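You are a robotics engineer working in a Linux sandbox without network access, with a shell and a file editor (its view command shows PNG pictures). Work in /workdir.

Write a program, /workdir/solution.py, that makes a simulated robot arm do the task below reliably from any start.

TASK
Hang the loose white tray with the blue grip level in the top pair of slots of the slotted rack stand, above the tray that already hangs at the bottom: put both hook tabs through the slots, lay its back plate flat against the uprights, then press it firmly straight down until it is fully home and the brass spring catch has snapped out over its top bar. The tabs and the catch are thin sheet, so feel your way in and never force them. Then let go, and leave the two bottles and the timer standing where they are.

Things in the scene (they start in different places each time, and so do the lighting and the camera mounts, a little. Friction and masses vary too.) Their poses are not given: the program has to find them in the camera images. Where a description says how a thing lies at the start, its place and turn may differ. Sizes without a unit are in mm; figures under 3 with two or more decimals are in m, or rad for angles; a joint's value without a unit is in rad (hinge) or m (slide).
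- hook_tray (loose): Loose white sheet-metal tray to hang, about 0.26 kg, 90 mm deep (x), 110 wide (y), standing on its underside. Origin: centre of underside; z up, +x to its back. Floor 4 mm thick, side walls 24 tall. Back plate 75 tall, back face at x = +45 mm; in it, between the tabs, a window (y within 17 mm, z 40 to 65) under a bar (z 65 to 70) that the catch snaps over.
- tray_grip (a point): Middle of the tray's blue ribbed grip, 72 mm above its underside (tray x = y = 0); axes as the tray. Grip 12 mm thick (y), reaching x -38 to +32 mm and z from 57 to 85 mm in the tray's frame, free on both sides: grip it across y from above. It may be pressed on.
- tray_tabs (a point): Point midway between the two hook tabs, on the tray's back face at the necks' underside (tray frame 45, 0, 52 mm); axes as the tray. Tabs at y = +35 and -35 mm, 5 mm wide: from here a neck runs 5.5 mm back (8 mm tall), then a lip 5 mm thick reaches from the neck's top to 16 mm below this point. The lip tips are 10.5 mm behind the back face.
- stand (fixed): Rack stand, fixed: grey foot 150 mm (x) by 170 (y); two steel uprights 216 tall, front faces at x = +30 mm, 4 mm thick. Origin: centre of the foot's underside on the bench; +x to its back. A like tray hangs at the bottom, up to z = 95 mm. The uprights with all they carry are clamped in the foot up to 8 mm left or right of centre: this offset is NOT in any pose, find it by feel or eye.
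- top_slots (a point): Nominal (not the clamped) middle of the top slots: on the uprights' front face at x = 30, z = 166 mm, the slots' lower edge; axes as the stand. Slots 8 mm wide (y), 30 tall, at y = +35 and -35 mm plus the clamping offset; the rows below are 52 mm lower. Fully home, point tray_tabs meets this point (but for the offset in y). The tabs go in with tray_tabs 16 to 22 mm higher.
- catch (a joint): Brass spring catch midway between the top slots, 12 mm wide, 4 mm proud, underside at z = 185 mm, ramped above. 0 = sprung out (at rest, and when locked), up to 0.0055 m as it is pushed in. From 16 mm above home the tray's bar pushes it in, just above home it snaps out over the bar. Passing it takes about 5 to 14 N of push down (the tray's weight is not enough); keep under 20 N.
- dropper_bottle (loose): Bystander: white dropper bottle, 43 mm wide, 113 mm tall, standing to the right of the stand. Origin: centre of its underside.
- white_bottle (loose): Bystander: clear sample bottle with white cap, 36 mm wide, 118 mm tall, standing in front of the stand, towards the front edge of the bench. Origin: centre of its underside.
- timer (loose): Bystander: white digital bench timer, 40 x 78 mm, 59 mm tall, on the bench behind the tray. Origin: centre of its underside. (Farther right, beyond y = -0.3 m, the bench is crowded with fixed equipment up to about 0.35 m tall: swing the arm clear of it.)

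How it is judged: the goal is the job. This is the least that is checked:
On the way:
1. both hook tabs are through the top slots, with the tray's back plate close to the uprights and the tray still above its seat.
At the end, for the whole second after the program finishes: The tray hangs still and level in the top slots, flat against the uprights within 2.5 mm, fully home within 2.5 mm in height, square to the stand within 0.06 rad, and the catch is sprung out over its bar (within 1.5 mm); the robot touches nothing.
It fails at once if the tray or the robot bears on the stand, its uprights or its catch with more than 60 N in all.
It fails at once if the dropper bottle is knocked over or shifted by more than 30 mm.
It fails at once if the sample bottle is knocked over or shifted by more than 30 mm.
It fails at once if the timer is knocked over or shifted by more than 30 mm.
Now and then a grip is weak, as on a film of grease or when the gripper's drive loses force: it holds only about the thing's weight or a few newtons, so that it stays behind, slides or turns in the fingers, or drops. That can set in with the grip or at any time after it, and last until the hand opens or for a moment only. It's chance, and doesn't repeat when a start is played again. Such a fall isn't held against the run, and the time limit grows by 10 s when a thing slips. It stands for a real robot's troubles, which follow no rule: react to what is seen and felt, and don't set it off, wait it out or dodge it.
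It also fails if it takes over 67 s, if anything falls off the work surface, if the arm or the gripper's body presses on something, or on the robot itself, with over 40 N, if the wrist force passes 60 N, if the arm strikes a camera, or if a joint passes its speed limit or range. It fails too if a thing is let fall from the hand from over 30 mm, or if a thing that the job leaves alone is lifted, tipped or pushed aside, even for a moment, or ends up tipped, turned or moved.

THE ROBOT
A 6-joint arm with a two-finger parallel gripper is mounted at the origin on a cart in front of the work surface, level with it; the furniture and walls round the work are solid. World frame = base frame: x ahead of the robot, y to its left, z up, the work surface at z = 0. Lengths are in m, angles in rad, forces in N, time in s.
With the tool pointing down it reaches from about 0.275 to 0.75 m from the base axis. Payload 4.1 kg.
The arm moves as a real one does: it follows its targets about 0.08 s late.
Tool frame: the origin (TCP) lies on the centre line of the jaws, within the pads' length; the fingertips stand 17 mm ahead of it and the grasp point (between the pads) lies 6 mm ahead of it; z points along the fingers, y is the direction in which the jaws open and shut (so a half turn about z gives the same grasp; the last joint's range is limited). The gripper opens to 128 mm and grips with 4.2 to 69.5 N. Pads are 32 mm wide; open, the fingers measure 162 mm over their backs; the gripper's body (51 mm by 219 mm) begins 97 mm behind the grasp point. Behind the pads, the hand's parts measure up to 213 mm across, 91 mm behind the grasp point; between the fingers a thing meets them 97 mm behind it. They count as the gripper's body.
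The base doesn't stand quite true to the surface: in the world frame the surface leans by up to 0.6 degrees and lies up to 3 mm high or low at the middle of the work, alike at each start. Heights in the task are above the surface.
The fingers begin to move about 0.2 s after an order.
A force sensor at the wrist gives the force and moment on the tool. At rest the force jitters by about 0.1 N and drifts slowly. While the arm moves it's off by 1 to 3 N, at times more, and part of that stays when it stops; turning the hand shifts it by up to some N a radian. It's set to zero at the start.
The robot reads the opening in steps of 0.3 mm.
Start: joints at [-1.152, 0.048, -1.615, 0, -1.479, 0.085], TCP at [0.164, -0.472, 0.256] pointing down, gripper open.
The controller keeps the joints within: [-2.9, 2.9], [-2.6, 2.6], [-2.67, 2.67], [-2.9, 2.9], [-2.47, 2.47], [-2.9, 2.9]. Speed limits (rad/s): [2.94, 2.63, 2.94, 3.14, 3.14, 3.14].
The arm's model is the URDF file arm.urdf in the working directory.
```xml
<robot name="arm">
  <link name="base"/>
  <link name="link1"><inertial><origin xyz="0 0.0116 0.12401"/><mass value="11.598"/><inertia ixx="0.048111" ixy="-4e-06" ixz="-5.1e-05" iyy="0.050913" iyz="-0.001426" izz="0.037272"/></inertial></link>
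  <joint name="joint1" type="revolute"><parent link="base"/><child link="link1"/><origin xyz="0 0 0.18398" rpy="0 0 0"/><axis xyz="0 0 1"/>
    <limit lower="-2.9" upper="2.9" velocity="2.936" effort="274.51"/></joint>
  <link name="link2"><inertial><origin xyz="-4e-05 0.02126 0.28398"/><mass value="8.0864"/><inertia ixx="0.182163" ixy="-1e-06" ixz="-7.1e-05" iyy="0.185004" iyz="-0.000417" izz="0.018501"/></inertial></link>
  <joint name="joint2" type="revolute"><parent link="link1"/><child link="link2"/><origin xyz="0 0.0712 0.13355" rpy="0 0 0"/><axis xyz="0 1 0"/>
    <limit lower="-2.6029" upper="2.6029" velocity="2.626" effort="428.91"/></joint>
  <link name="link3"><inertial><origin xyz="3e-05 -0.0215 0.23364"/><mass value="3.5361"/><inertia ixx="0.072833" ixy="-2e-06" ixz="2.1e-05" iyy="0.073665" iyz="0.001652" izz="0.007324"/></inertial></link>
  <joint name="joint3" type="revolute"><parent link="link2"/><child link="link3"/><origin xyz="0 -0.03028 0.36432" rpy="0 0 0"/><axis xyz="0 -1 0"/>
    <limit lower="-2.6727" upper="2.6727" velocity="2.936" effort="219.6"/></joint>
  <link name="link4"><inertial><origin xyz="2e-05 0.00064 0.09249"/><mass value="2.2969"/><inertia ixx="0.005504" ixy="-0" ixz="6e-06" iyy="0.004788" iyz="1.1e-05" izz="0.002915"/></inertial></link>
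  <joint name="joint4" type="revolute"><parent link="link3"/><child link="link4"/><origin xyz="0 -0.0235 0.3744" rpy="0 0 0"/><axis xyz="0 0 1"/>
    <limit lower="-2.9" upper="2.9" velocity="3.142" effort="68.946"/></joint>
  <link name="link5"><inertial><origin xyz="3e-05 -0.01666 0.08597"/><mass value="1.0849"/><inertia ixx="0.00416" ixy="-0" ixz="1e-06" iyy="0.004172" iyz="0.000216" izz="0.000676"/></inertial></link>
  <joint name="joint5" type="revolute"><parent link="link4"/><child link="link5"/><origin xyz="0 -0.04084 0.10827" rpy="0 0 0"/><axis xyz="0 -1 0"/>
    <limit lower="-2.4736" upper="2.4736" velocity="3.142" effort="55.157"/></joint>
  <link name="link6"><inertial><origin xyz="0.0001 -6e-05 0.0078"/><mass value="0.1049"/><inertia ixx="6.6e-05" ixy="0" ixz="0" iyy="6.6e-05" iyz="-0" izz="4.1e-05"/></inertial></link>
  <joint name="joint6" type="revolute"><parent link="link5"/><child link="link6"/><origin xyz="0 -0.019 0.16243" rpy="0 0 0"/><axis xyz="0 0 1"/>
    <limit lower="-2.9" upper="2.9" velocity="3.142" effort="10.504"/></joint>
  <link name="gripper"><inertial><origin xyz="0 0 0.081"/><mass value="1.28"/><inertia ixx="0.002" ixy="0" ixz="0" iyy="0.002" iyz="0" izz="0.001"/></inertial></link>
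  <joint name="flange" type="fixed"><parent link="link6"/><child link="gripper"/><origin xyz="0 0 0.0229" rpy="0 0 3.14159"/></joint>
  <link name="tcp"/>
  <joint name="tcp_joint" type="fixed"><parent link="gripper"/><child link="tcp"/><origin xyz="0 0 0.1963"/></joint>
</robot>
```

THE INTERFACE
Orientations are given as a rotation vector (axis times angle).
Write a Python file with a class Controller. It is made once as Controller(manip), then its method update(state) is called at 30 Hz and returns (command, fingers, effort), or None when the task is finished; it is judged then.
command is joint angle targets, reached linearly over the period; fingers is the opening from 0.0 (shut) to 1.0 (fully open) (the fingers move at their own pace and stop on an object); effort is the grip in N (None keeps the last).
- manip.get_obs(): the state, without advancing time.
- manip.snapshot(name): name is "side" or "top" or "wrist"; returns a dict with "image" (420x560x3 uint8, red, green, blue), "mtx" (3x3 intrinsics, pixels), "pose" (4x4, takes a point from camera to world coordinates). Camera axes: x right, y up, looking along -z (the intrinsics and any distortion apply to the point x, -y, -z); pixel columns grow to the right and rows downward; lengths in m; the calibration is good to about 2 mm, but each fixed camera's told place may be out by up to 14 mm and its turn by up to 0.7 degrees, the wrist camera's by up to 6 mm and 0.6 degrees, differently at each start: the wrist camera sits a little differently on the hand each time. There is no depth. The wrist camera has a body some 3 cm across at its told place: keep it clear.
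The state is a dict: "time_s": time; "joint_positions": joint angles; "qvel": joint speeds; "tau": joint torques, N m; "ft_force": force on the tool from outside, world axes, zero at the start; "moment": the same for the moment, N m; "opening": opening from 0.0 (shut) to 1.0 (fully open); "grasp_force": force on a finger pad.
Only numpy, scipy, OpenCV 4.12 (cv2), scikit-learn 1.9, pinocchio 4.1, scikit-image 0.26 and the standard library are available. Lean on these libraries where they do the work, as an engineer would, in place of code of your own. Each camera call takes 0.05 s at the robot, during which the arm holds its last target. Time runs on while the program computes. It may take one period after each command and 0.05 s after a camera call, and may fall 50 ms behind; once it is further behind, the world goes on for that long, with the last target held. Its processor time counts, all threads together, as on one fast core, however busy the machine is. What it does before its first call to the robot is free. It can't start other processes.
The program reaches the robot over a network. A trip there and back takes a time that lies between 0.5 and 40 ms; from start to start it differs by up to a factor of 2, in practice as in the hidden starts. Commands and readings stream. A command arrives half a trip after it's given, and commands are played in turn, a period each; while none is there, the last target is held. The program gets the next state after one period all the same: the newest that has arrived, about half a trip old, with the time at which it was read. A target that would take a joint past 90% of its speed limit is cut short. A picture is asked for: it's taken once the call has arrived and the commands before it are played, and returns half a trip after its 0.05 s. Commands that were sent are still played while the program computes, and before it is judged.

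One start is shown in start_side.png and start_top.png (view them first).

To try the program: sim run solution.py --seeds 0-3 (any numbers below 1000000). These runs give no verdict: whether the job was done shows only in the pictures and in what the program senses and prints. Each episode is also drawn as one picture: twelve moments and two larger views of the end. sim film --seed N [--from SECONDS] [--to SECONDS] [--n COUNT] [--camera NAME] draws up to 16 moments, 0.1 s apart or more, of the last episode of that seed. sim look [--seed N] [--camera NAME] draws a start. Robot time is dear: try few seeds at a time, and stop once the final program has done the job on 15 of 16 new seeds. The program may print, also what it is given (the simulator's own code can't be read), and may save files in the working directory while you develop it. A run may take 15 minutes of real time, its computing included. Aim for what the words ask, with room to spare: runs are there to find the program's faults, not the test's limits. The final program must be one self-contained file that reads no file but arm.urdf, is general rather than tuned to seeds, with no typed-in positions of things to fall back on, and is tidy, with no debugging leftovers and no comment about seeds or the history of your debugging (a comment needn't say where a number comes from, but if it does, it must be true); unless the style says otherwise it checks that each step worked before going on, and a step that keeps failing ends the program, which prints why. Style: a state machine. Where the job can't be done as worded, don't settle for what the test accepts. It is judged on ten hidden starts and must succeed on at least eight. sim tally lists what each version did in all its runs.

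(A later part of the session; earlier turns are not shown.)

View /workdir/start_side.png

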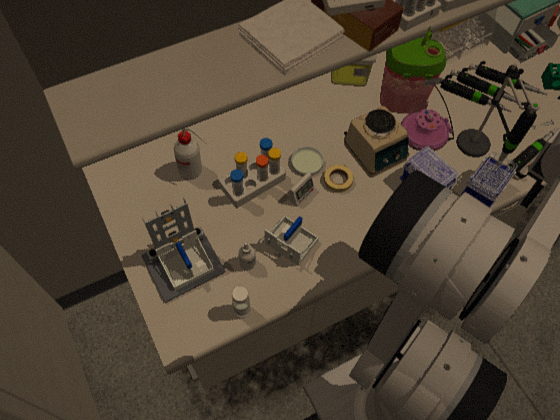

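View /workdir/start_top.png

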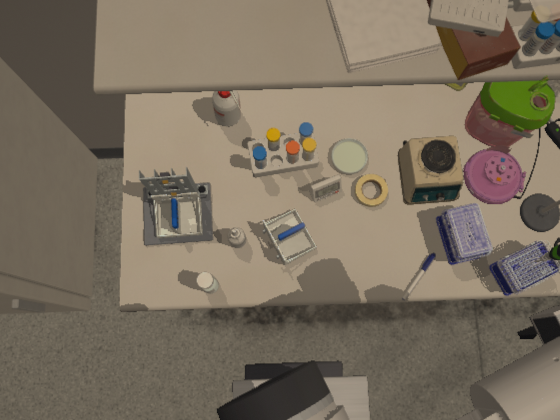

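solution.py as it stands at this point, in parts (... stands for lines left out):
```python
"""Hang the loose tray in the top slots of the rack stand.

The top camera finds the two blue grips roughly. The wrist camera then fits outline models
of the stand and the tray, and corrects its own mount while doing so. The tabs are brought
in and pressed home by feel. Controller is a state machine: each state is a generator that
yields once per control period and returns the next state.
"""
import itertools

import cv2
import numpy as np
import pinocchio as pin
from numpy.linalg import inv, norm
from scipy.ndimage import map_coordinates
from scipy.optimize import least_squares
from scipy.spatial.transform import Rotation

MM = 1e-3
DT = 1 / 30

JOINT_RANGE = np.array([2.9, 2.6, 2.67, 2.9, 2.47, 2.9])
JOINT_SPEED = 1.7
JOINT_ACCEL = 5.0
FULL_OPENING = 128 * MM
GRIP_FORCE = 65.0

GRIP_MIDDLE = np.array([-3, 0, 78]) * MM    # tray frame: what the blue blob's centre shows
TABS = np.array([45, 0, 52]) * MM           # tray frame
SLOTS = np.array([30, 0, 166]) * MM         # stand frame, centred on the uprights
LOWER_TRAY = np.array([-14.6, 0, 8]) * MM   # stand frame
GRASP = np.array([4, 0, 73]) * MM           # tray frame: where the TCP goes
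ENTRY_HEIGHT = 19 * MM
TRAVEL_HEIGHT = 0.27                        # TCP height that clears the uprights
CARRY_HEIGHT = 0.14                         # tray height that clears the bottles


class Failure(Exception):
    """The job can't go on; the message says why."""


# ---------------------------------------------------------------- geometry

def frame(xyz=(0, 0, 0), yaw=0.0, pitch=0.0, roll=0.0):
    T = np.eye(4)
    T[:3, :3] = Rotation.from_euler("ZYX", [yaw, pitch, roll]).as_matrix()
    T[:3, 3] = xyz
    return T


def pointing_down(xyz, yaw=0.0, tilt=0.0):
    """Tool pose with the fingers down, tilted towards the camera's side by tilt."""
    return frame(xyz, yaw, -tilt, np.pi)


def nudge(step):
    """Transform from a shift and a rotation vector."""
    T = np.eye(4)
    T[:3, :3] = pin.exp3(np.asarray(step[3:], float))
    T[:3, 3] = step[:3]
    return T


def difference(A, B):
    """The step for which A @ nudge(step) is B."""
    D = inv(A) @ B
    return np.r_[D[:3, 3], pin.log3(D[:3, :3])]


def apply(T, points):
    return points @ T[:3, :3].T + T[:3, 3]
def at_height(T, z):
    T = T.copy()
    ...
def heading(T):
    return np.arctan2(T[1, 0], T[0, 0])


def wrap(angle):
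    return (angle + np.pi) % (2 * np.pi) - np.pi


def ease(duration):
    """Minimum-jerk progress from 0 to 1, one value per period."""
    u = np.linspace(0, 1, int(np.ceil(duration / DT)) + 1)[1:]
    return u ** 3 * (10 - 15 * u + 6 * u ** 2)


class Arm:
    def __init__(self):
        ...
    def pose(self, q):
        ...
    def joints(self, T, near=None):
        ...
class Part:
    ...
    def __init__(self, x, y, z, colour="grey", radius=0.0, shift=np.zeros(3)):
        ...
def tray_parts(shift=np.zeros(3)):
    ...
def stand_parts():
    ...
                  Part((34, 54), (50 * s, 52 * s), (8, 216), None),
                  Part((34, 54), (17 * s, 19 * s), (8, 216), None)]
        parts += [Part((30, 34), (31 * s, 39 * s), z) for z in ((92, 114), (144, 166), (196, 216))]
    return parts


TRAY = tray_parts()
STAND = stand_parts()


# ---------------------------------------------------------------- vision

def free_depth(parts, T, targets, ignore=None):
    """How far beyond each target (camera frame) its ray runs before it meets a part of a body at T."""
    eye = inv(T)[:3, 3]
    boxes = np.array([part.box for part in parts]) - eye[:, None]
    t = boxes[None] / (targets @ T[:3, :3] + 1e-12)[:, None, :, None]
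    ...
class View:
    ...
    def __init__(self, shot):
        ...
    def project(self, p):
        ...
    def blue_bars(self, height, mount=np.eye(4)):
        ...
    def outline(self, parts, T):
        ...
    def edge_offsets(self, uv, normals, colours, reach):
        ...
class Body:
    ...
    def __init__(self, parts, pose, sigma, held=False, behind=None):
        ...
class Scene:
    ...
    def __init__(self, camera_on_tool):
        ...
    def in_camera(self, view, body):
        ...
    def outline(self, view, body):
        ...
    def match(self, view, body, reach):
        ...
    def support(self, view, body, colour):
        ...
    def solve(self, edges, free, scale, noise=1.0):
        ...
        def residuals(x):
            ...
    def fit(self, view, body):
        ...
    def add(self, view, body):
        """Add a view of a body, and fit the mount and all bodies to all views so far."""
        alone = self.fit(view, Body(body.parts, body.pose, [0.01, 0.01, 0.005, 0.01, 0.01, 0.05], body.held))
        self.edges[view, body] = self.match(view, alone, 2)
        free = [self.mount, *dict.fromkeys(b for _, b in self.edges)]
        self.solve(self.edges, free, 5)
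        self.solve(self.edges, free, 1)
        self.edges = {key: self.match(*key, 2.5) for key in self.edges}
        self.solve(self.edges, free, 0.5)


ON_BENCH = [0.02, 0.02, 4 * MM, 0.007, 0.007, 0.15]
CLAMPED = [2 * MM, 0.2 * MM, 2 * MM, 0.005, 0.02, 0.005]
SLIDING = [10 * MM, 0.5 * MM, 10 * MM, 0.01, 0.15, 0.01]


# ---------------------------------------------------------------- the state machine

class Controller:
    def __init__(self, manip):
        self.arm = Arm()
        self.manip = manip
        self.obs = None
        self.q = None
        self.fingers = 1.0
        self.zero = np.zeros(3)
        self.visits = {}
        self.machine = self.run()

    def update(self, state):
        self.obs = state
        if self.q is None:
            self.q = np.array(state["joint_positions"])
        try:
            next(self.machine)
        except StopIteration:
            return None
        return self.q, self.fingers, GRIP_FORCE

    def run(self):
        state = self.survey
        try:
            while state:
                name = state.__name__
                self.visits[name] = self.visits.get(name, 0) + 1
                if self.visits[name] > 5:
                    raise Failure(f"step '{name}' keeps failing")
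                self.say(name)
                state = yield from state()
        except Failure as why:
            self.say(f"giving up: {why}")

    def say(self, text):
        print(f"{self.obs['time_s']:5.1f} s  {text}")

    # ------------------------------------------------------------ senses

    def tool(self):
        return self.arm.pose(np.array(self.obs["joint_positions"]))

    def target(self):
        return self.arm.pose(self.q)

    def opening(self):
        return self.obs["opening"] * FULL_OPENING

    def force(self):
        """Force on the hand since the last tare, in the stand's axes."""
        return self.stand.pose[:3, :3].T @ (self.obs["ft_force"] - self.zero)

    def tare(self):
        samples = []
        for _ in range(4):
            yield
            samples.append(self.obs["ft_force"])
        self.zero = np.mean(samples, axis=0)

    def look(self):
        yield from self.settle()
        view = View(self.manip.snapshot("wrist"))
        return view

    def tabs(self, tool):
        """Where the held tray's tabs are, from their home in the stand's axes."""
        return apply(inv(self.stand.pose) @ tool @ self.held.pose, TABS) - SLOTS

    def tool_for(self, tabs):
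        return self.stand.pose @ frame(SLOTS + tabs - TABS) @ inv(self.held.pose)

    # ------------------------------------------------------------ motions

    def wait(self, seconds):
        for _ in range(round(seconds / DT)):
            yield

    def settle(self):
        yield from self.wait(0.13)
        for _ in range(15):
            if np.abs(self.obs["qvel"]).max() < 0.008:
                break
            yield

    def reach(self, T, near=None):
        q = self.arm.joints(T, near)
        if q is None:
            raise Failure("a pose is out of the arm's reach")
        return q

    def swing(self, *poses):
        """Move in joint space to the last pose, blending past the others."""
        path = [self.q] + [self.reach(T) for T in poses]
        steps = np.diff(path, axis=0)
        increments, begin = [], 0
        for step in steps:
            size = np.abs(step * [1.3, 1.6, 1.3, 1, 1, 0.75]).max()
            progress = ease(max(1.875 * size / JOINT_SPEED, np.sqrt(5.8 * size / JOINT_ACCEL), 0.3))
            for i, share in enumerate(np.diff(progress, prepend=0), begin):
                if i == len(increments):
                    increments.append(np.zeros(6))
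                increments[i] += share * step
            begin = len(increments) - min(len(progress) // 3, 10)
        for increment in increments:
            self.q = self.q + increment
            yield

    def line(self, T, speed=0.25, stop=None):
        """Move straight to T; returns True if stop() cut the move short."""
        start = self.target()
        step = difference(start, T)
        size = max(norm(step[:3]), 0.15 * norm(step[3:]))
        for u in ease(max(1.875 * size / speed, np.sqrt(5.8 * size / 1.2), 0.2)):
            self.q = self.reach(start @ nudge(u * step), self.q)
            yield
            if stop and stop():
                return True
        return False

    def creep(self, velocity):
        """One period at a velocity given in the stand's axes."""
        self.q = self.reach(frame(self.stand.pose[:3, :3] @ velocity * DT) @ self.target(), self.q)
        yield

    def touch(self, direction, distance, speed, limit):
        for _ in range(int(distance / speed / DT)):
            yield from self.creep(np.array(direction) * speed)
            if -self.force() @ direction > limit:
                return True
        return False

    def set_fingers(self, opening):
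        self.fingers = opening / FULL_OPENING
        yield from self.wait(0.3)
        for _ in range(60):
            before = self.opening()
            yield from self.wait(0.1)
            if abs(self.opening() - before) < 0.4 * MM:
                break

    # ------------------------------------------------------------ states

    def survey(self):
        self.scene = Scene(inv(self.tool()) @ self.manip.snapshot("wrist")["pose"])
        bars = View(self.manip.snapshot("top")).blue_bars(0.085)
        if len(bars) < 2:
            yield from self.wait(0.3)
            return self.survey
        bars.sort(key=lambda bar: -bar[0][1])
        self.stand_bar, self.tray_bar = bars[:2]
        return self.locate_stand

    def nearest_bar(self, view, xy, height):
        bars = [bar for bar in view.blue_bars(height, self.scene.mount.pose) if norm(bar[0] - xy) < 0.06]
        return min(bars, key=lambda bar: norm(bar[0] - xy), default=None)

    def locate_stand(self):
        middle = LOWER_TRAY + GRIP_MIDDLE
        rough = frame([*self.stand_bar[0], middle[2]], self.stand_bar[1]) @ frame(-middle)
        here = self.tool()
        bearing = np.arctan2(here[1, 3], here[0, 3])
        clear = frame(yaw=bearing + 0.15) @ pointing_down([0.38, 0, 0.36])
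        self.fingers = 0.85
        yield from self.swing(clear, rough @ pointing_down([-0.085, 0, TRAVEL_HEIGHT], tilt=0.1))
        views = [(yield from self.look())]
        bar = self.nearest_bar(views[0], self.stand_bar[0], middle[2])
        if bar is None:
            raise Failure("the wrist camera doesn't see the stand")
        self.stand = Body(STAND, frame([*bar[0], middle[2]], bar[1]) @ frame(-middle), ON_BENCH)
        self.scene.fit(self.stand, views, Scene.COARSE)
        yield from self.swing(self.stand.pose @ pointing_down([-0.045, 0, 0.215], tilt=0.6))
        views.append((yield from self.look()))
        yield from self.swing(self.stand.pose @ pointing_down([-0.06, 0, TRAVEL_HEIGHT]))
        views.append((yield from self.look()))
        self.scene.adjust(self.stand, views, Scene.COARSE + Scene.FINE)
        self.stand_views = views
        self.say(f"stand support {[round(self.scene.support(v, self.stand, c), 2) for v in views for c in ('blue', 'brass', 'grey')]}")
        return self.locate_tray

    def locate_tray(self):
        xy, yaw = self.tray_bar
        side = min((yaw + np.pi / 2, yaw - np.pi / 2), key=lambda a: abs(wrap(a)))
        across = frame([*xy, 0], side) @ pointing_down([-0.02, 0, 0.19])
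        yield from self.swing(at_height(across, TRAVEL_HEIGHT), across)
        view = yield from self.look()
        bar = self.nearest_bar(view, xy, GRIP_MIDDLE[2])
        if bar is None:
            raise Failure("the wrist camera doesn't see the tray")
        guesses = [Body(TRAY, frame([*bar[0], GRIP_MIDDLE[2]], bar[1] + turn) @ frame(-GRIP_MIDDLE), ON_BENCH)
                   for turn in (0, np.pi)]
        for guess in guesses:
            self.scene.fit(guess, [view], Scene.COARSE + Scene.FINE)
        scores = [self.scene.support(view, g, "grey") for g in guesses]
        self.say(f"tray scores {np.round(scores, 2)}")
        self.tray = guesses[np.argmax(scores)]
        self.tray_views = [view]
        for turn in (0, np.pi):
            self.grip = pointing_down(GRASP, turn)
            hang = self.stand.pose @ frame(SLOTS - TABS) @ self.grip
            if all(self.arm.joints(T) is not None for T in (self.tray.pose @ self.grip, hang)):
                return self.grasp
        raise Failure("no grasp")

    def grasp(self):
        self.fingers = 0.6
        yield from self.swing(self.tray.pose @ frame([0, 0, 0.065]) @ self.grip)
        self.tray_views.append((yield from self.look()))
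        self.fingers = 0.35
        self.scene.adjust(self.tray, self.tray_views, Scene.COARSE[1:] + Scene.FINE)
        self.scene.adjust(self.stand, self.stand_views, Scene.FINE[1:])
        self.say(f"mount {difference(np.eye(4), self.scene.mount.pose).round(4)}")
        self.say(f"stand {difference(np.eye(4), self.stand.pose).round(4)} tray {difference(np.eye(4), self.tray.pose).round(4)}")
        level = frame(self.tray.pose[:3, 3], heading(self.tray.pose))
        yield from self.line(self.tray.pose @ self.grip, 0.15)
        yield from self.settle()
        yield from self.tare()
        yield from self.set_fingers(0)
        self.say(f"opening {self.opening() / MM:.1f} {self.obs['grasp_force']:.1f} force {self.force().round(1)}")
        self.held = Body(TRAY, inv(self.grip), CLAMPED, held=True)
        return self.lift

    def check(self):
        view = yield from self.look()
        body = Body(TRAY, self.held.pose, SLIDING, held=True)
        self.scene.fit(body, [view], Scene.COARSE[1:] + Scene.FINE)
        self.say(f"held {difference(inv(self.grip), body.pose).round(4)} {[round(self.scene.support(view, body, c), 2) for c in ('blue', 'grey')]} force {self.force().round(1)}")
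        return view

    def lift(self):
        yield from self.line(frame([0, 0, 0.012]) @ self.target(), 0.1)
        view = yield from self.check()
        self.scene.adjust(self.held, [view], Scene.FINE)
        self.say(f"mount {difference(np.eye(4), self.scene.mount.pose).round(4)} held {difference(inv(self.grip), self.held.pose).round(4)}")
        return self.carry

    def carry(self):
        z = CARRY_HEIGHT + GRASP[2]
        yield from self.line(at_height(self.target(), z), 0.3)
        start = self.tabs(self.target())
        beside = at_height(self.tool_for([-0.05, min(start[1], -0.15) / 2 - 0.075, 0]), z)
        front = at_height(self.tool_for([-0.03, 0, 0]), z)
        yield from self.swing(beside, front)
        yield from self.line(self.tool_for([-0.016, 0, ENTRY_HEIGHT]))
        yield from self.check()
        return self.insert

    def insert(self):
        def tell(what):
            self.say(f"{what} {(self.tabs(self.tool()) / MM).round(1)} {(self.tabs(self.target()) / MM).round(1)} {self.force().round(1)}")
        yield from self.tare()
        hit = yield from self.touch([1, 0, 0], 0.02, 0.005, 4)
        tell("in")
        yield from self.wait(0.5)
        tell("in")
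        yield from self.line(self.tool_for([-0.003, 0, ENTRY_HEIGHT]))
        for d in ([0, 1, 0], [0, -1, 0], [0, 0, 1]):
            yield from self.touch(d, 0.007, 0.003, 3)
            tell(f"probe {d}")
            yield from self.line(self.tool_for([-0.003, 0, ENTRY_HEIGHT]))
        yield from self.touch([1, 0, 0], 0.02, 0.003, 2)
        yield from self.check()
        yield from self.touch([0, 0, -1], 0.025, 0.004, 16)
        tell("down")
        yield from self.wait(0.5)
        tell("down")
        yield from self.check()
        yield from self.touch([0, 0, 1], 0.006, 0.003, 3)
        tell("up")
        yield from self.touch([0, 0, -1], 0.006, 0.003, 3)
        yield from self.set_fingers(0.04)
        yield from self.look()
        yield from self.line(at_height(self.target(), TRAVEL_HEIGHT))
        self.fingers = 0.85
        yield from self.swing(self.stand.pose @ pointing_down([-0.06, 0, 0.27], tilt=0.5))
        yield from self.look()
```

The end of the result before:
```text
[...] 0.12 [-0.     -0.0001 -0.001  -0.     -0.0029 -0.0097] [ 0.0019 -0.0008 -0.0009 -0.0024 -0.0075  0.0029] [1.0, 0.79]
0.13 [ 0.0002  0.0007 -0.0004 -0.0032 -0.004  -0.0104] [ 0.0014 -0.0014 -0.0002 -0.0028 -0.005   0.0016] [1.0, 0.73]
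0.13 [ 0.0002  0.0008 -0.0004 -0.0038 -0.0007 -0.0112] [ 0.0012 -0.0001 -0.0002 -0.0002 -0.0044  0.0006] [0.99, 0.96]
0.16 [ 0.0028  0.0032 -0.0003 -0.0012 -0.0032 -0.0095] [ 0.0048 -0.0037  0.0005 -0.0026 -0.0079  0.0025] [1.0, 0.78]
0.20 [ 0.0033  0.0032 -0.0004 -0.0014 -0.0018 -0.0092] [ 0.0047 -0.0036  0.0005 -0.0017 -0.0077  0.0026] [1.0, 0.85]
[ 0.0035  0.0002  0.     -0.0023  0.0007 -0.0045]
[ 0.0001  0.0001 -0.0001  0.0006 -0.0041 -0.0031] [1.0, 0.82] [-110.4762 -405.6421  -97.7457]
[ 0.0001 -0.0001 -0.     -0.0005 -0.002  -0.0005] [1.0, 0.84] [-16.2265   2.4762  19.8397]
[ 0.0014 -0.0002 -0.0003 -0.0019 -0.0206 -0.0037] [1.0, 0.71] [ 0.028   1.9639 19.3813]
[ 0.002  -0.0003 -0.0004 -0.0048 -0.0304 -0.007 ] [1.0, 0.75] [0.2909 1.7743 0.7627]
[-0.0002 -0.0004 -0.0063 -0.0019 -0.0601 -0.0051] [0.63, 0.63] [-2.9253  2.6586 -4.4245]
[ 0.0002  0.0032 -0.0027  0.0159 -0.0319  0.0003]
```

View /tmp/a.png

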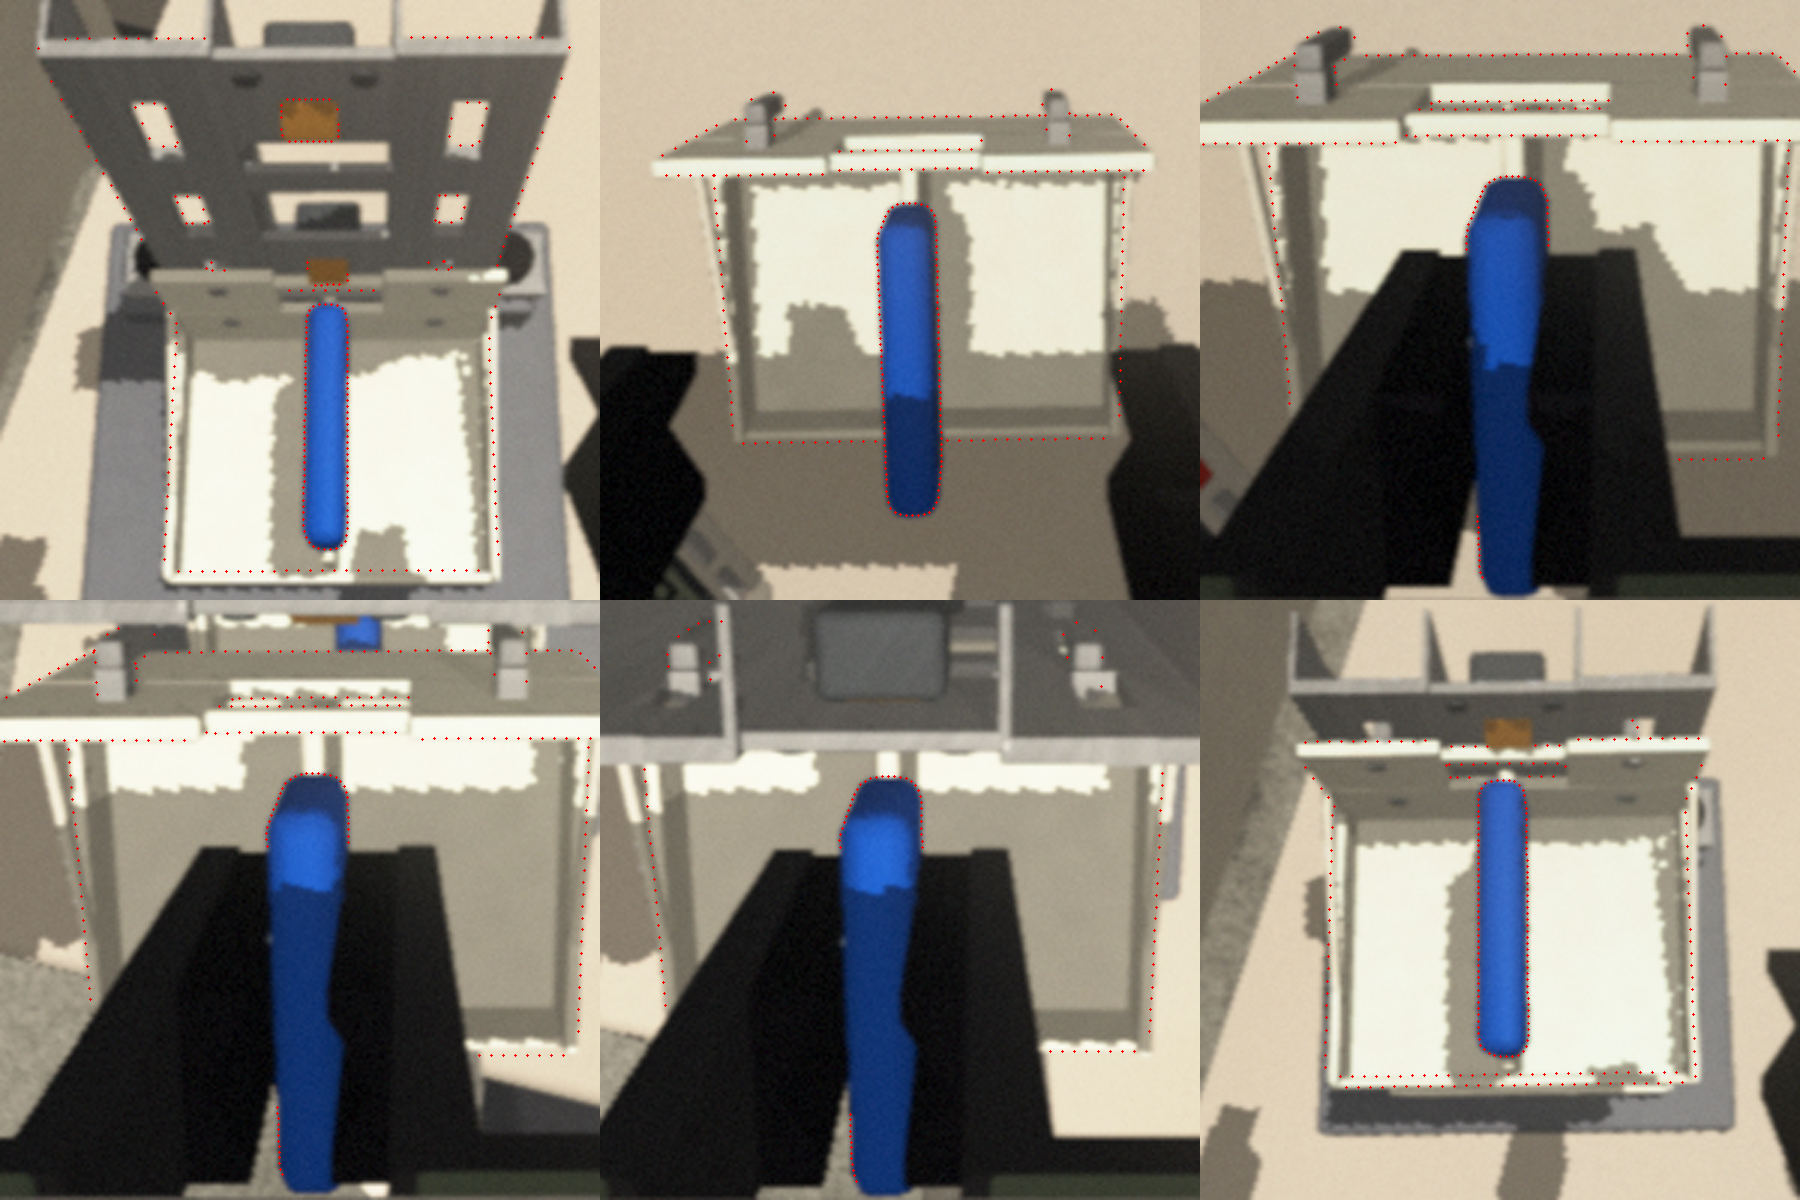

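```bash
cd /workdir; python - <<'E'
s=open('solution.py').read()
a=s.index('ON_BENCH = [')
s=s[:a].rstrip()+'''


# ---------------------------------------------------------------- the state machine

class Controller:
    def __init__(self, manip):
        self.arm = Arm()
        self.manip = manip
        self.obs = self.q = self.scene = None
        self.stand = self.tray = self.held = None   # the stand, the tray at rest, the tray in the hand
        self.stand_bar = self.tray_bar = None       # rough centre and direction of the two grips
        self.fingers = 0.85
        self.zero = np.zeros(3)
        self.slips = self.misses = 0
        self.machine = self.run()

    def update(self, state):
        self.obs = state
        if self.q is None:
            self.q = np.array(state["joint_positions"])
        try:
            next(self.machine)
        except StopIteration:
            return None
        return self.q, self.fingers, GRIP_FORCE

    def run(self):
        visits = Counter()
        state = self.survey
        try:
            while state:
                name = state.__name__
                visits[name] += 1
                if visits[name] > MAX_VISITS:
                    raise Failure(f"step '{name}' keeps failing")
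                self.say(name)
                state = yield from state()
        except Failure as why:
            self.say(f"giving up: {why}")

    def say(self, text):
        print(f"{self.obs['time_s']:5.1f} s  {text}")

    # ------------------------------------------------------------ senses

    def tool(self):
        return self.arm.pose(np.array(self.obs["joint_positions"]))

    def target(self):
        return self.arm.pose(self.q)

    def opening(self):
        return self.obs["opening"] * FULL_OPENING

    def hand_empty(self):
        return self.opening() < 8 * MM

    def force(self):
        """Force on the hand since the last tare, in the stand's axes."""
        return self.stand.pose[:3, :3].T @ (self.obs["ft_force"] - self.zero)

    def tare(self):
        samples = []
        for _ in range(3):
            yield
            samples.append(self.obs["ft_force"])
        self.zero = np.mean(samples, axis=0)

    def look(self):
        yield from self.settle()
        return View(self.manip.snapshot("wrist"))

    def nearest_bar(self, view, xy, height):
        bars = [bar for bar in view.blue_bars(height, self.scene.mount.pose) if norm(bar[0] - xy) < 0.07]
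        return min(bars, key=lambda bar: norm(bar[0] - xy), default=None)

    def from_home(self, tray):
        """Where the tabs of a tray with this world pose are, from their home, in the stand's axes."""
        return apply(inv(self.stand.pose) @ tray, TABS) - SLOTS

    def tabs(self):
        return self.from_home(self.tool() @ self.held.pose)

    def tool_for(self, tabs):
        """The tool pose that holds the tray square to the stand with its tabs that far from home."""
        return self.stand.pose @ frame(SLOTS + tabs - TABS) @ inv(self.held.pose)

    def check_hold(self, view, tolerance=1.5 * MM):
        """Measure the tray in the fingers: 'firm', 'slipped' (the new pose is taken over) or 'lost'."""
        if self.hand_empty():
            return "lost"
        guesses = [self.held.pose]
        guesses += [self.held.pose @ frame(GRASP - [0, 0, drop], pitch=turn) @ frame(-GRASP)
                    for drop in (0, 12 * MM) for turn in (-0.2, 0, 0.2)]
        best, best_score = None, 0
        for guess in guesses:
            body = self.scene.fit(view, Body(TRAY, guess, SLIDING, held=True, behind=self.stand))
            score = self.scene.support(view, body, "blue") + self.scene.support(view, body, "grey")
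            if score > best_score:
                best, best_score = body, score
            if score > 1.45:
                break
        if best_score < 1.0:
            return "lost"
        shift = norm(apply(best.pose, TABS) - apply(self.held.pose, TABS))
        turn = abs(difference(self.held.pose, best.pose)[4])
        self.say(f"DBG hold {difference(self.held.pose, best.pose).round(4)} shift {shift / MM:.1f} score {best_score:.2f}")
        if shift < tolerance and turn < tolerance / 0.04:
            return "firm"
        self.say(f"the tray has slipped by {shift / MM:.0f} mm and {turn:.2f} rad")
        self.held = best
        self.slips += 1
        return "slipped"

    def hold_is_poor(self):
        """Whether the tray has slipped too often or too far to be hung without a fresh grasp."""
        off = difference(inv(pointing_down(GRASP)) @ frame(GRASP), self.held.pose @ frame(GRASP))
        return self.slips > 2 or norm(off[:3]) > 14 * MM or abs(off[4]) > 0.2

    # ------------------------------------------------------------ motions

    def wait(self, seconds):
        for _ in range(round(seconds / DT)):
            yield

    def settle(self):
        quiet = 0
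        for _ in range(18):
            yield
            quiet = quiet + 1 if np.abs(self.obs["qvel"]).max() < 0.015 else 0
            if quiet == 3:
                break

    def reach(self, T, near=None):
        q = self.arm.joints(T, near)
        if q is None:
            raise Failure("a pose is out of the arm's reach")
        return q

    def swing(self, *poses, accel=JOINT_ACCEL):
        """Move in joint space to the last pose, blending past the others."""
        increments, begin = [], 0
        for step in np.diff([self.q] + [self.reach(T) for T in poses], axis=0):
            size = np.abs(step * JOINT_WEIGHT).max()
            progress = ease(size, JOINT_SPEED, accel)
            for i, share in enumerate(np.diff(progress, prepend=0), begin):
                if i == len(increments):
                    increments.append(np.zeros(6))
                increments[i] += share * step
            begin = len(increments) - min(len(progress) // 3, 10)
        for increment in increments:
            self.q = self.q + increment
            yield

    def line(self, T, speed=0.25, accel=0.8):
        start = self.target()
        step = difference(start, T)
        for u in ease(max(norm(step[:3]), 0.15 * norm(step[3:])), speed, accel):
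            self.q = self.reach(start @ nudge(u * step), self.q)
            yield

    def rise(self, height):
        if self.target()[2, 3] < height:
            yield from self.line(at_height(self.target(), height), 0.3, 1.2)

    def creep(self, velocity):
        """One period at a velocity given in the stand's axes."""
        self.q = self.reach(frame(self.stand.pose[:3, :3] @ velocity * DT) @ self.target(), self.q)
        yield

    def give(self, axis, low, high):
        """The speed along a stand axis that brings the force on the hand into [low, high]."""
        f = self.force()[axis]
        return np.clip(ADMITTANCE * (f - np.clip(f, low, high)), -FEEL_SPEED, FEEL_SPEED)

    def relax(self):
        """Take the load off the stand."""
        for _ in range(30):
            if norm(self.force()) < 2.5:
                break
            yield from self.creep([self.give(axis, 0, 0) for axis in range(3)])

    def set_fingers(self, opening):
        self.fingers = opening / FULL_OPENING
        yield from self.wait(0.3)
        for _ in range(30):
            before = self.opening()
            yield from self.wait(0.1)
            if abs(self.opening() - before) < 0.4 * MM:
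                break

    def within_wrist_range(self, T):
        """T, or the nearest pose turned about the vertical that the last joint can make."""
        for turn in sorted(np.arange(-0.4, 0.41, 0.02), key=abs):
            turned = T @ frame(yaw=turn)
            q = self.arm.joints(turned)
            if q is not None and abs(q[5]) < JOINT_RANGE[5] - 0.05:
                return turned
        raise Failure("the tray is out of the arm's reach")

    # ------------------------------------------------------------ states: finding things

    def survey(self):
        """Find the two grips from above. The stand's is the left one."""
        self.scene = Scene(inv(self.tool()) @ self.manip.snapshot("wrist")["pose"])
        bars = View(self.manip.snapshot("top")).blue_bars(0.085)
        if len(bars) < 2:
            yield from self.wait(0.3)
            return self.survey
        self.stand_bar, self.tray_bar = sorted(bars, key=lambda bar: -bar[0][1])[:2]
        x, y = self.tool()[:2, 3]
        clear = frame(yaw=np.arctan2(y, x) + 0.15) @ pointing_down([0.38, 0, 0.36])
        yield from self.swing(clear, self.over_stand())
        return self.locate_stand

    def over_stand(self):
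        return frame([*self.stand_bar[0], 0], self.stand_bar[1]) @ pointing_down([-0.06, 0, TRAVEL_HEIGHT])

    def locate_stand(self):
        """Fit the stand from above and from the front."""
        middle = LOWER_TRAY + GRIP_MIDDLE
        above = yield from self.look()
        bar = self.nearest_bar(above, self.stand_bar[0], middle[2])
        if bar is None:
            return self.locate_stand
        self.stand_bar = bar
        self.stand = Body(STAND, frame([*bar[0], middle[2]], bar[1]) @ frame(-middle), ON_BENCH)
        self.scene.edges.clear()
        self.scene.add(above, self.stand)
        yield from self.swing(self.stand.pose @ FRONT_VIEW)
        front = yield from self.look()
        self.scene.add(front, self.stand)
        yield from self.swing(self.over_stand())
        self.scene.add((yield from self.look()), self.stand)
        self.say(f"DBG stand {[round(self.scene.support(v, self.stand, c), 2) for v in (above, front) for c in ('blue', 'brass', 'grey')]}")
        if min(self.scene.support(front, self.stand, colour) for colour in ("blue", "brass", "grey")) < 0.4:
            return self.locate_stand
        return self.locate_tray

    def locate_tray(self):
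        """Look at the tray from across its grip, and tell its back from its front."""
        xy, yaw = self.tray_bar
        side = min((yaw + np.pi / 2, yaw - np.pi / 2), key=lambda a: abs(wrap(a)))
        across = frame([*xy, 0], side) @ pointing_down([-0.02, 0, self.clear_height(xy, 0.19)])
        yield from self.swing(at_height(across, TRAVEL_HEIGHT), across)
        view = yield from self.look()
        bar = self.nearest_bar(view, xy, GRIP_MIDDLE[2])
        if bar is None:
            return self.search
        guesses = [self.scene.fit(view, Body(TRAY, frame([*bar[0], GRIP_MIDDLE[2]], bar[1] + turn)
                                             @ frame(-GRIP_MIDDLE), ON_BENCH)) for turn in (0, np.pi)]
        scores = [self.scene.support(view, guess, "grey") for guess in guesses]
        self.tray = guesses[np.argmax(scores)]
        self.say(f"DBG tray scores {np.round(scores, 2)} blue {self.scene.support(view, self.tray, 'blue'):.2f}")
        if max(scores) < 0.5 or self.scene.support(view, self.tray, "blue") < 0.6:
            self.say("the tray doesn't seem to stand on its underside")
            return self.search
        self.scene.add(view, self.tray)
        return self.grasp

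    def clear_height(self, xy, wanted):
        """The wanted TCP height, or the travel height where the open hand could meet the uprights."""
        return wanted if norm(xy - apply(self.stand.pose, SLOTS)[:2]) > 0.17 else TRAVEL_HEIGHT

    def search(self):
        """Look for a tray that has left the hand."""
        self.fingers = 0.85
        yield from self.rise(TRAVEL_HEIGHT)
        for xy in (self.tool()[:2, 3], (self.stand_bar[0] + self.tray_bar[0]) / 2):
            bearing = np.arctan2(xy[1], xy[0])
            yield from self.swing(pointing_down([*xy, 0.35], bearing))
            view = yield from self.look()
            lower = self.nearest_bar(view, self.stand_bar[0], (LOWER_TRAY + GRIP_MIDDLE)[2])
            bars = [bar for bar in view.blue_bars(GRIP_MIDDLE[2], self.scene.mount.pose)
                    if lower is None or norm(bar[0] - lower[0]) > 0.03]
            if bars:
                self.tray_bar = min(bars, key=lambda bar: norm(bar[0] - xy))
                return self.locate_tray
        raise Failure("the tray can't be found standing on the bench")

    # ------------------------------------------------------------ states: fetching the tray

    def grasp(self):
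        """Measure the tray once more from straight above, go down and shut the fingers on its grip.

        Where the last joint can't turn far enough, the shutting fingers turn the tray the rest of the way.
        """
        self.fingers = 0.6
        yield from self.swing(self.within_wrist_range(self.tray.pose @ pointing_down(GRASP + [0, 0, 0.065])))
        view = yield from self.look()
        self.scene.add(view, self.tray)
        self.say(f"DBG mount {difference(np.eye(4), self.scene.mount.pose).round(4)} {self.scene.support(view, self.tray, 'blue'):.2f} {self.scene.support(view, self.tray, 'grey'):.2f}")
        if self.scene.support(view, self.tray, "blue") < 0.6:
            self.scene.forget(self.tray)
            return self.search
        self.fingers = 0.35
        yield from self.line(self.within_wrist_range(self.tray.pose @ pointing_down(GRASP)), 0.15)
        if not (yield from self.shut()):
            yield from self.set_fingers(0.06)
            return self.search
        return self.lift

    def shut(self):
        """Shut the fingers on the tray at rest; returns whether its grip is between them."""
        yield from self.settle()
        yield from self.tare()
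        pose = inv(self.tool()) @ self.tray.pose
        yield from self.set_fingers(0)
        off = difference(inv(pointing_down(GRASP)) @ frame(GRASP), pose @ frame(GRASP))
        centred = inv(pointing_down(GRASP)) @ frame(GRASP) @ nudge(off * [1, 0, 1, 0, 1, 0]) @ frame(-GRASP)
        self.held = Body(TRAY, centred, CLAMPED, held=True)
        self.slips = 0
        return abs(self.opening() - GRIP_THICKNESS) < 2.5 * MM

    def lift(self):
        """Lift a little and see that the tray comes along, then go up to the carrying height."""
        yield from self.line(frame([0, 0, 0.012]) @ self.target(), 0.1, 0.3)
        view = yield from self.look()
        if self.check_hold(view, 3 * MM) != "firm" or self.obs["grasp_force"] < GRIP_FORCE / 2:
            return self.put_down
        self.scene.add(view, self.held)
        yield from self.line(at_height(self.target(), CARRY_HEIGHT + GRASP[2]))
        if self.check_hold((yield from self.look())) != "firm" or self.obs["grasp_force"] < GRIP_FORCE / 2:
            return self.put_down
        return self.carry

    def route(self):
        """Way points at carrying height: beside the stand, and in front of its uprights."""
        side = self.from_home(self.tray.pose)[1]
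        height = CARRY_HEIGHT - (SLOTS - TABS)[2]
        return [self.tool_for([-0.045, np.sign(side) * 0.15, height]), self.tool_for([-0.03, 0, height])]

    def carry(self):
        yield from self.swing(*self.route(), accel=3.0)
        return self.search if self.hand_empty() else self.align

    def carry_back(self):
        beside, front = self.route()
        yield from self.line(front)
        yield from self.swing(beside, self.within_wrist_range(
            at_height(self.tray.pose, CARRY_HEIGHT) @ inv(self.held.pose)), accel=3.0)
        self.check_hold((yield from self.look()))
        return self.put_down

    def put_down(self):
        """Set the tray back where it stood, and open the hand for a fresh grasp."""
        if not self.hand_empty():
            here = self.target()
            corners = apply(here @ self.held.pose, TRAY[1].vertices)
            gap = corners[:, 2].min() - self.tray.pose[2, 3]
            if gap > 8 * MM:
                yield from self.line(frame([0, 0, 6 * MM - gap]) @ here)
                yield from self.settle()
            yield from self.tare()
            for _ in range(round(12 * MM / FEEL_SPEED / DT)):
                if self.force()[2] > 3.0 or gap < 0.5 * MM:
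                    break
                yield from self.creep([0, 0, -FEEL_SPEED])
        fell = self.hand_empty() and self.target()[2, 3] > GRASP[2] + 0.03
        yield from self.set_fingers(0.06)
        if fell:
            return self.search
        yield from self.rise(GRASP[2] + 0.065)
        self.tray = Body(TRAY, frame(self.tray.pose[:3, 3], heading(self.target())), ON_BENCH)
        return self.grasp

    # ------------------------------------------------------------ states: hanging the tray

    def entry(self):
        """Tab position just short of the slots; it steps through a small pattern after each miss."""
        y, z = ENTRY_PATTERN[self.misses % len(ENTRY_PATTERN)]
        return np.array([-TAB_LENGTH - 5 * MM, y * MM, ENTRY_HEIGHT + z * MM])

    def align(self):
        """Bring the tabs in front of the slots and see that the tray still sits in the fingers."""
        yield from self.line(self.tool_for(self.entry()), 0.08, 0.2)
        hold = self.check_hold((yield from self.look()))
        if hold == "lost":
            return self.search if self.hand_empty() else self.carry_back
        if hold == "slipped":
            return self.carry_back if self.hold_is_poor() else self.align
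        yield from self.tare()
        return self.insert

    def insert(self):
        """Feed the tabs through the slots, giving way sideways, until something is felt."""
        while self.force()[0] > -CONTACT_FORCE and not self.hand_empty():
            x = self.tabs()[0]
            if x > 3 * MM:
                break
            contact_due = abs(x + TAB_LENGTH + 0.5 * MM) < 2 * MM or x > -2.5 * MM
            yield from self.creep([TOUCH_SPEED if contact_due else FEEL_SPEED,
                                   self.give(1, -0.5, 0.5), self.give(2, -0.8, 0.8)])
        self.say(f"DBG in {(self.tabs() / MM).round(1)} {self.force().round(1)}")
        return self.assess

    def assess(self):
        """See where the tray is at the stand, and choose how to go on."""
        believed = self.tabs()
        hold = self.check_hold((yield from self.look()), 2.5 * MM)
        x, _, z = believed if hold == "lost" else self.tabs()
        through = x > -3.5 * MM
        if hold == "lost" and (through or self.hand_empty()):
            return self.release if through else self.search
        if through and z < HOOKED_HEIGHT:
            return self.seat if hold == "firm" and self.slips == 0 else self.regrip
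        if through and hold == "firm":
            return self.seat
        self.misses += hold == "firm"
        return self.withdraw

    def withdraw(self):
        """Back the tabs out of the slots, or off the uprights."""
        for _ in range(120):
            x, _, z = self.tabs()
            if x < -TAB_LENGTH - 3 * MM or self.hand_empty():
                return self.search if self.hand_empty() else self.carry_back if self.hold_is_poor() else self.align
            climb = FEEL_SPEED if z < ENTRY_HEIGHT - 1.5 * MM and self.force()[2] > -3 else self.give(2, -3, 1)
            yield from self.creep([self.give(0, -np.inf, 0) - FEEL_SPEED * (self.force()[0] < CONTACT_FORCE),
                                   self.give(1, -0.5, 0.5), climb])
        return self.assess

    def seat(self):
        """Press down, with the back plate kept lightly on the uprights, until the tray stops."""
        heights = []
        for _ in range(round(9 / DT)):
            z, push = self.tabs()[2], self.force()[2]
            heights.append(z)
            if z < -3.5 * MM or self.hand_empty():
                break
            patience = 8 if z < 2.5 * MM else 45
            if push > PRESS_FORCE - 2.5 and len(heights) > patience and heights[-patience] - z < 0.3 * MM:
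                break
            yield from self.creep([self.give(0, -7, -2.5), self.give(1, -0.7, 0.7),
                                   self.give(2, PRESS_FORCE, PRESS_FORCE)])
        self.say(f"DBG seat {(self.tabs() / MM).round(1)} {self.force().round(1)}")
        stopped_low = push > PRESS_FORCE - 2.5 and z < 3.5 * MM
        yield from self.relax()
        if stopped_low:
            return self.test_catch
        return self.withdraw if z > HOOKED_HEIGHT else self.assess

    def test_catch(self):
        """Pull up lightly: a sprung catch holds the tray down."""
        start = self.tabs()[2]
        for _ in range(60):
            if self.force()[2] < -TUG_FORCE or self.tabs()[2] > start + 2.5 * MM:
                break
            yield from self.creep([self.give(0, -1, 1), self.give(1, -1, 1), self.give(2, -2 * TUG_FORCE, -2 * TUG_FORCE)])
        locked = self.force()[2] < -TUG_FORCE
        self.say(f"DBG tug {(self.tabs() / MM).round(1)} {self.force().round(1)} from {start / MM:.1f}")
        yield from self.relax()
        return self.release if locked else self.assess

    def regrip(self):
        """Take a fresh grasp on the tray while it hangs on its tabs."""
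        self.tray_on_stand = self.tool() @ self.held.pose
        yield from self.relax()
        yield from self.set_fingers(0.03)
        return (yield from self.grasp_hanging(self.from_home(self.tray_on_stand)))

    def grasp_hanging(self, tabs):
        pose = self.stand.pose @ frame(SLOTS + tabs * [0, 1, 1] - TABS)
        yield from self.line(pose @ pointing_down(GRASP), 0.15, 0.5)
        yield from self.settle()
        yield from self.tare()
        self.zero += [0, 0, -TRAY_WEIGHT]
        yield from self.set_fingers(0)
        self.held = Body(TRAY, inv(self.tool()) @ pose, CLAMPED, held=True)
        self.check_hold((yield from self.look()), 2.5 * MM)
        self.slips = 0
        return self.release if self.hand_empty() else self.seat

    def release(self):
        yield from self.set_fingers(0.045)
        yield from self.rise(TRAVEL_HEIGHT)
        return self.verify

    def verify(self):
        """Look from the front at the tray that should now hang at home."""
        self.fingers = 0.85
        yield from self.swing(self.stand.pose @ CHECK_VIEW)
        view = yield from self.look()
        fits = [self.scene.fit(view, Body(TRAY, self.stand.pose @ frame(SLOTS - TABS + [0, 0, z]), HANGING,
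                                          behind=self.stand)) for z in (0, 12 * MM)]
        scores = [self.scene.support(view, fit, "blue") + self.scene.support(view, fit, "grey") for fit in fits]
        tabs = self.from_home(fits[np.argmax(scores)].pose)
        self.say(f"DBG verify {(tabs / MM).round(1)} {np.round(scores, 2)} {difference(self.stand.pose, fits[np.argmax(scores)].pose)[3:].round(3)}")
        if max(scores) < 1.1 or norm(tabs[:2]) > 6 * MM:
            self.say("the tray doesn't hang in the top slots")
            return self.search
        if tabs[2] < 2.5 * MM:
            self.say("done: the tray hangs at home")
            return None
        self.fingers = 0.35
        yield from self.swing(self.stand.pose @ frame(SLOTS - TABS + [0, 0, 0.08]) @ pointing_down(GRASP))
        return (yield from self.grasp_hanging(tabs))
'''
a=s.index('MM = 1e-3'); b=s.index('class Failure')
s=s[:a]+'''MM = 1e-3
DT = 1 / 30
MAX_VISITS = 8                              # a state entered more often ends the program

# The robot
JOINT_RANGE = np.array([2.9, 2.6, 2.67, 2.9, 2.47, 2.9])
JOINT_WEIGHT = np.array([1.3, 1.6, 1.3, 1, 1, 0.75])    # heavy joints are moved more gently
JOINT_SPEED = 1.7
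JOINT_ACCEL = 5.0
FULL_OPENING = 128 * MM
GRIP_FORCE = 65.0

# The tray, in its own frame
TABS = np.array([45, 0, 52]) * MM
TAB_LENGTH = 10.5 * MM
GRIP_MIDDLE = np.array([-3, 0, 78]) * MM    # the point at the centre of the blue patch seen from above
GRIP_THICKNESS = 12 * MM
GRASP = np.array([6, 0, 73]) * MM           # where the TCP goes: about over the centre of mass
TRAY_WEIGHT = 2.5

# The stand, in a frame centred on its uprights, so that the clamping offset is part of its pose
SLOTS = np.array([30, 0, 166]) * MM
LOWER_TRAY = np.array([-14.6, 0, 8]) * MM
ENTRY_HEIGHT = 19 * MM                      # tabs above home when they go in
HOOKED_HEIGHT = 14.5 * MM                   # below this the lips are behind the uprights
ENTRY_PATTERN = ((0, 0), (2, 0), (-2, 0), (0, 3), (0, -3), (3.5, 0), (-3.5, 0))     # y, z in mm
TRAVEL_HEIGHT = 0.27                        # TCP height that clears the uprights
CARRY_HEIGHT = 0.14                         # tray height that clears the bottles

# Feeling
ADMITTANCE = 0.6 * MM                       # speed per newton
FEEL_SPEED = 8 * MM
TOUCH_SPEED = 3.5 * MM
CONTACT_FORCE = 2.5
PRESS_FORCE = 18.0                          # on the stand, the tray's weight included
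TUG_FORCE = 3.0

# How far a pose may be from its first guess: x, y, z, roll, pitch, yaw
ON_BENCH = [0.02, 0.02, 4 * MM, 0.007, 0.007, 0.15]
NEW_VIEW = [0.01, 0.01, 5 * MM, 0.01, 0.01, 0.05]
CLAMPED = [2 * MM, 0.2 * MM, 2 * MM, 0.005, 0.02, 0.005]
SLIDING = [10 * MM, 0.5 * MM, 10 * MM, 0.01, 0.15, 0.01]
HANGING = [2 * MM, 2 * MM, 8 * MM, 0.01, 0.03, 0.02]


'''+s[b:]
s=s.replace("[0.01, 0.01, 0.005, 0.01, 0.01, 0.05], body.held","NEW_VIEW, body.held")
s=s.replace("import itertools\n","import itertools\nfrom collections import Counter\n")
s=s.replace('''def ease(duration):
    """Minimum-jerk progress from 0 to 1, one value per period."""
''','''def ease(size, speed, accel):
    """Minimum-jerk progress from 0 to 1, one value per period, for a move within these limits."""
    duration = max(1.875 * size / speed, np.sqrt(5.8 * size / accel), 0.2)
''')
s=s.replace('''STAND = stand_parts()
''','''STAND = stand_parts()
FRONT_VIEW = pointing_down([-0.045, 0, 0.215], tilt=0.6)    # tool poses in the stand's frame
CHECK_VIEW = pointing_down([-0.04, 0, 0.27], tilt=0.55)
''')
s=s.replace('''        self.solve(self.edges, free, 0.5)
''','''        self.solve(self.edges, free, 0.5)

    def forget(self, body):
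        self.edges = {key: edges for key, edges in self.edges.items() if key[1] is not body}
''')
open('solution.py','w').write(s)
E
python - <<'E'
exec(open('/workdir/dev/lib.py').read())
arm=Arm()
for x in (.40,.43,.5,.6):
  for y in (.2,.28,.36):
    o=[]
    for a in (-.35,0,.35):
        S=frame([x,y,0],a)
        for T in (FRONT_VIEW,CHECK_VIEW):
            q=arm.joints(S@T); o.append(None if q is None else (round(float(q[2]),2),round(float(q[3]),1)))
    print(x,y,o)
E
```

```text
0.4 0.2 [(-2.3, -0.6), (-2.17, -0.6), (-2.48, -0.6), (-2.32, -0.5), (-2.56, -0.3), (-2.37, -0.2)]
0.4 0.28 [(-2.12, -0.6), (-2.01, -0.6), (-2.34, -0.6), (-2.19, -0.5), (-2.46, -0.5), (-2.29, -0.4)]
0.4 0.36 [(-1.92, -0.6), (-1.82, -0.6), (-2.16, -0.7), (-2.03, -0.6), (-2.33, -0.5), (-2.17, -0.4)]
0.43 0.2 [(-2.26, -0.6), (-2.14, -0.6), (-2.44, -0.6), (-2.28, -0.5), (-2.5, -0.3), (-2.33, -0.2)]
0.43 0.28 [(-2.09, -0.6), (-1.98, -0.6), (-2.3, -0.6), (-2.16, -0.5), (-2.42, -0.4), (-2.25, -0.3)]
0.43 0.36 [(-1.89, -0.6), (-1.79, -0.6), (-2.13, -0.7), (-2.0, -0.6), (-2.29, -0.5), (-2.13, -0.4)]
0.5 0.2 [(-2.16, -0.7), (-2.03, -0.6), (-2.33, -0.5), (-2.17, -0.4), (-2.36, -0.2), (-2.19, -0.1)]
0.5 0.28 [(-2.0, -0.7), (-1.88, -0.6), (-2.2, -0.6), (-2.05, -0.5), (-2.29, -0.3), (-2.12, -0.3)]
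0.5 0.36 [(-1.8, -0.6), (-1.69, -0.6), (-2.04, -0.6), (-1.9, -0.5), (-2.18, -0.5), (-2.01, -0.3)]
0.6 0.2 [(-1.97, -0.6), (-1.84, -0.5), (-2.12, -0.5), (-1.97, -0.4), (-2.13, -0.1), (-1.97, -0.0)]
0.6 0.28 [(-1.82, -0.7), (-1.69, -0.6), (-2.01, -0.6), (-1.86, -0.4), (-2.07, -0.2), (-1.91, -0.2)]
0.6 0.36 [(-1.63, -0.6), (-1.51, -0.6), (-1.86, -0.6), (-1.72, -0.5), (-1.97, -0.3), (-1.81, -0.3)]
```

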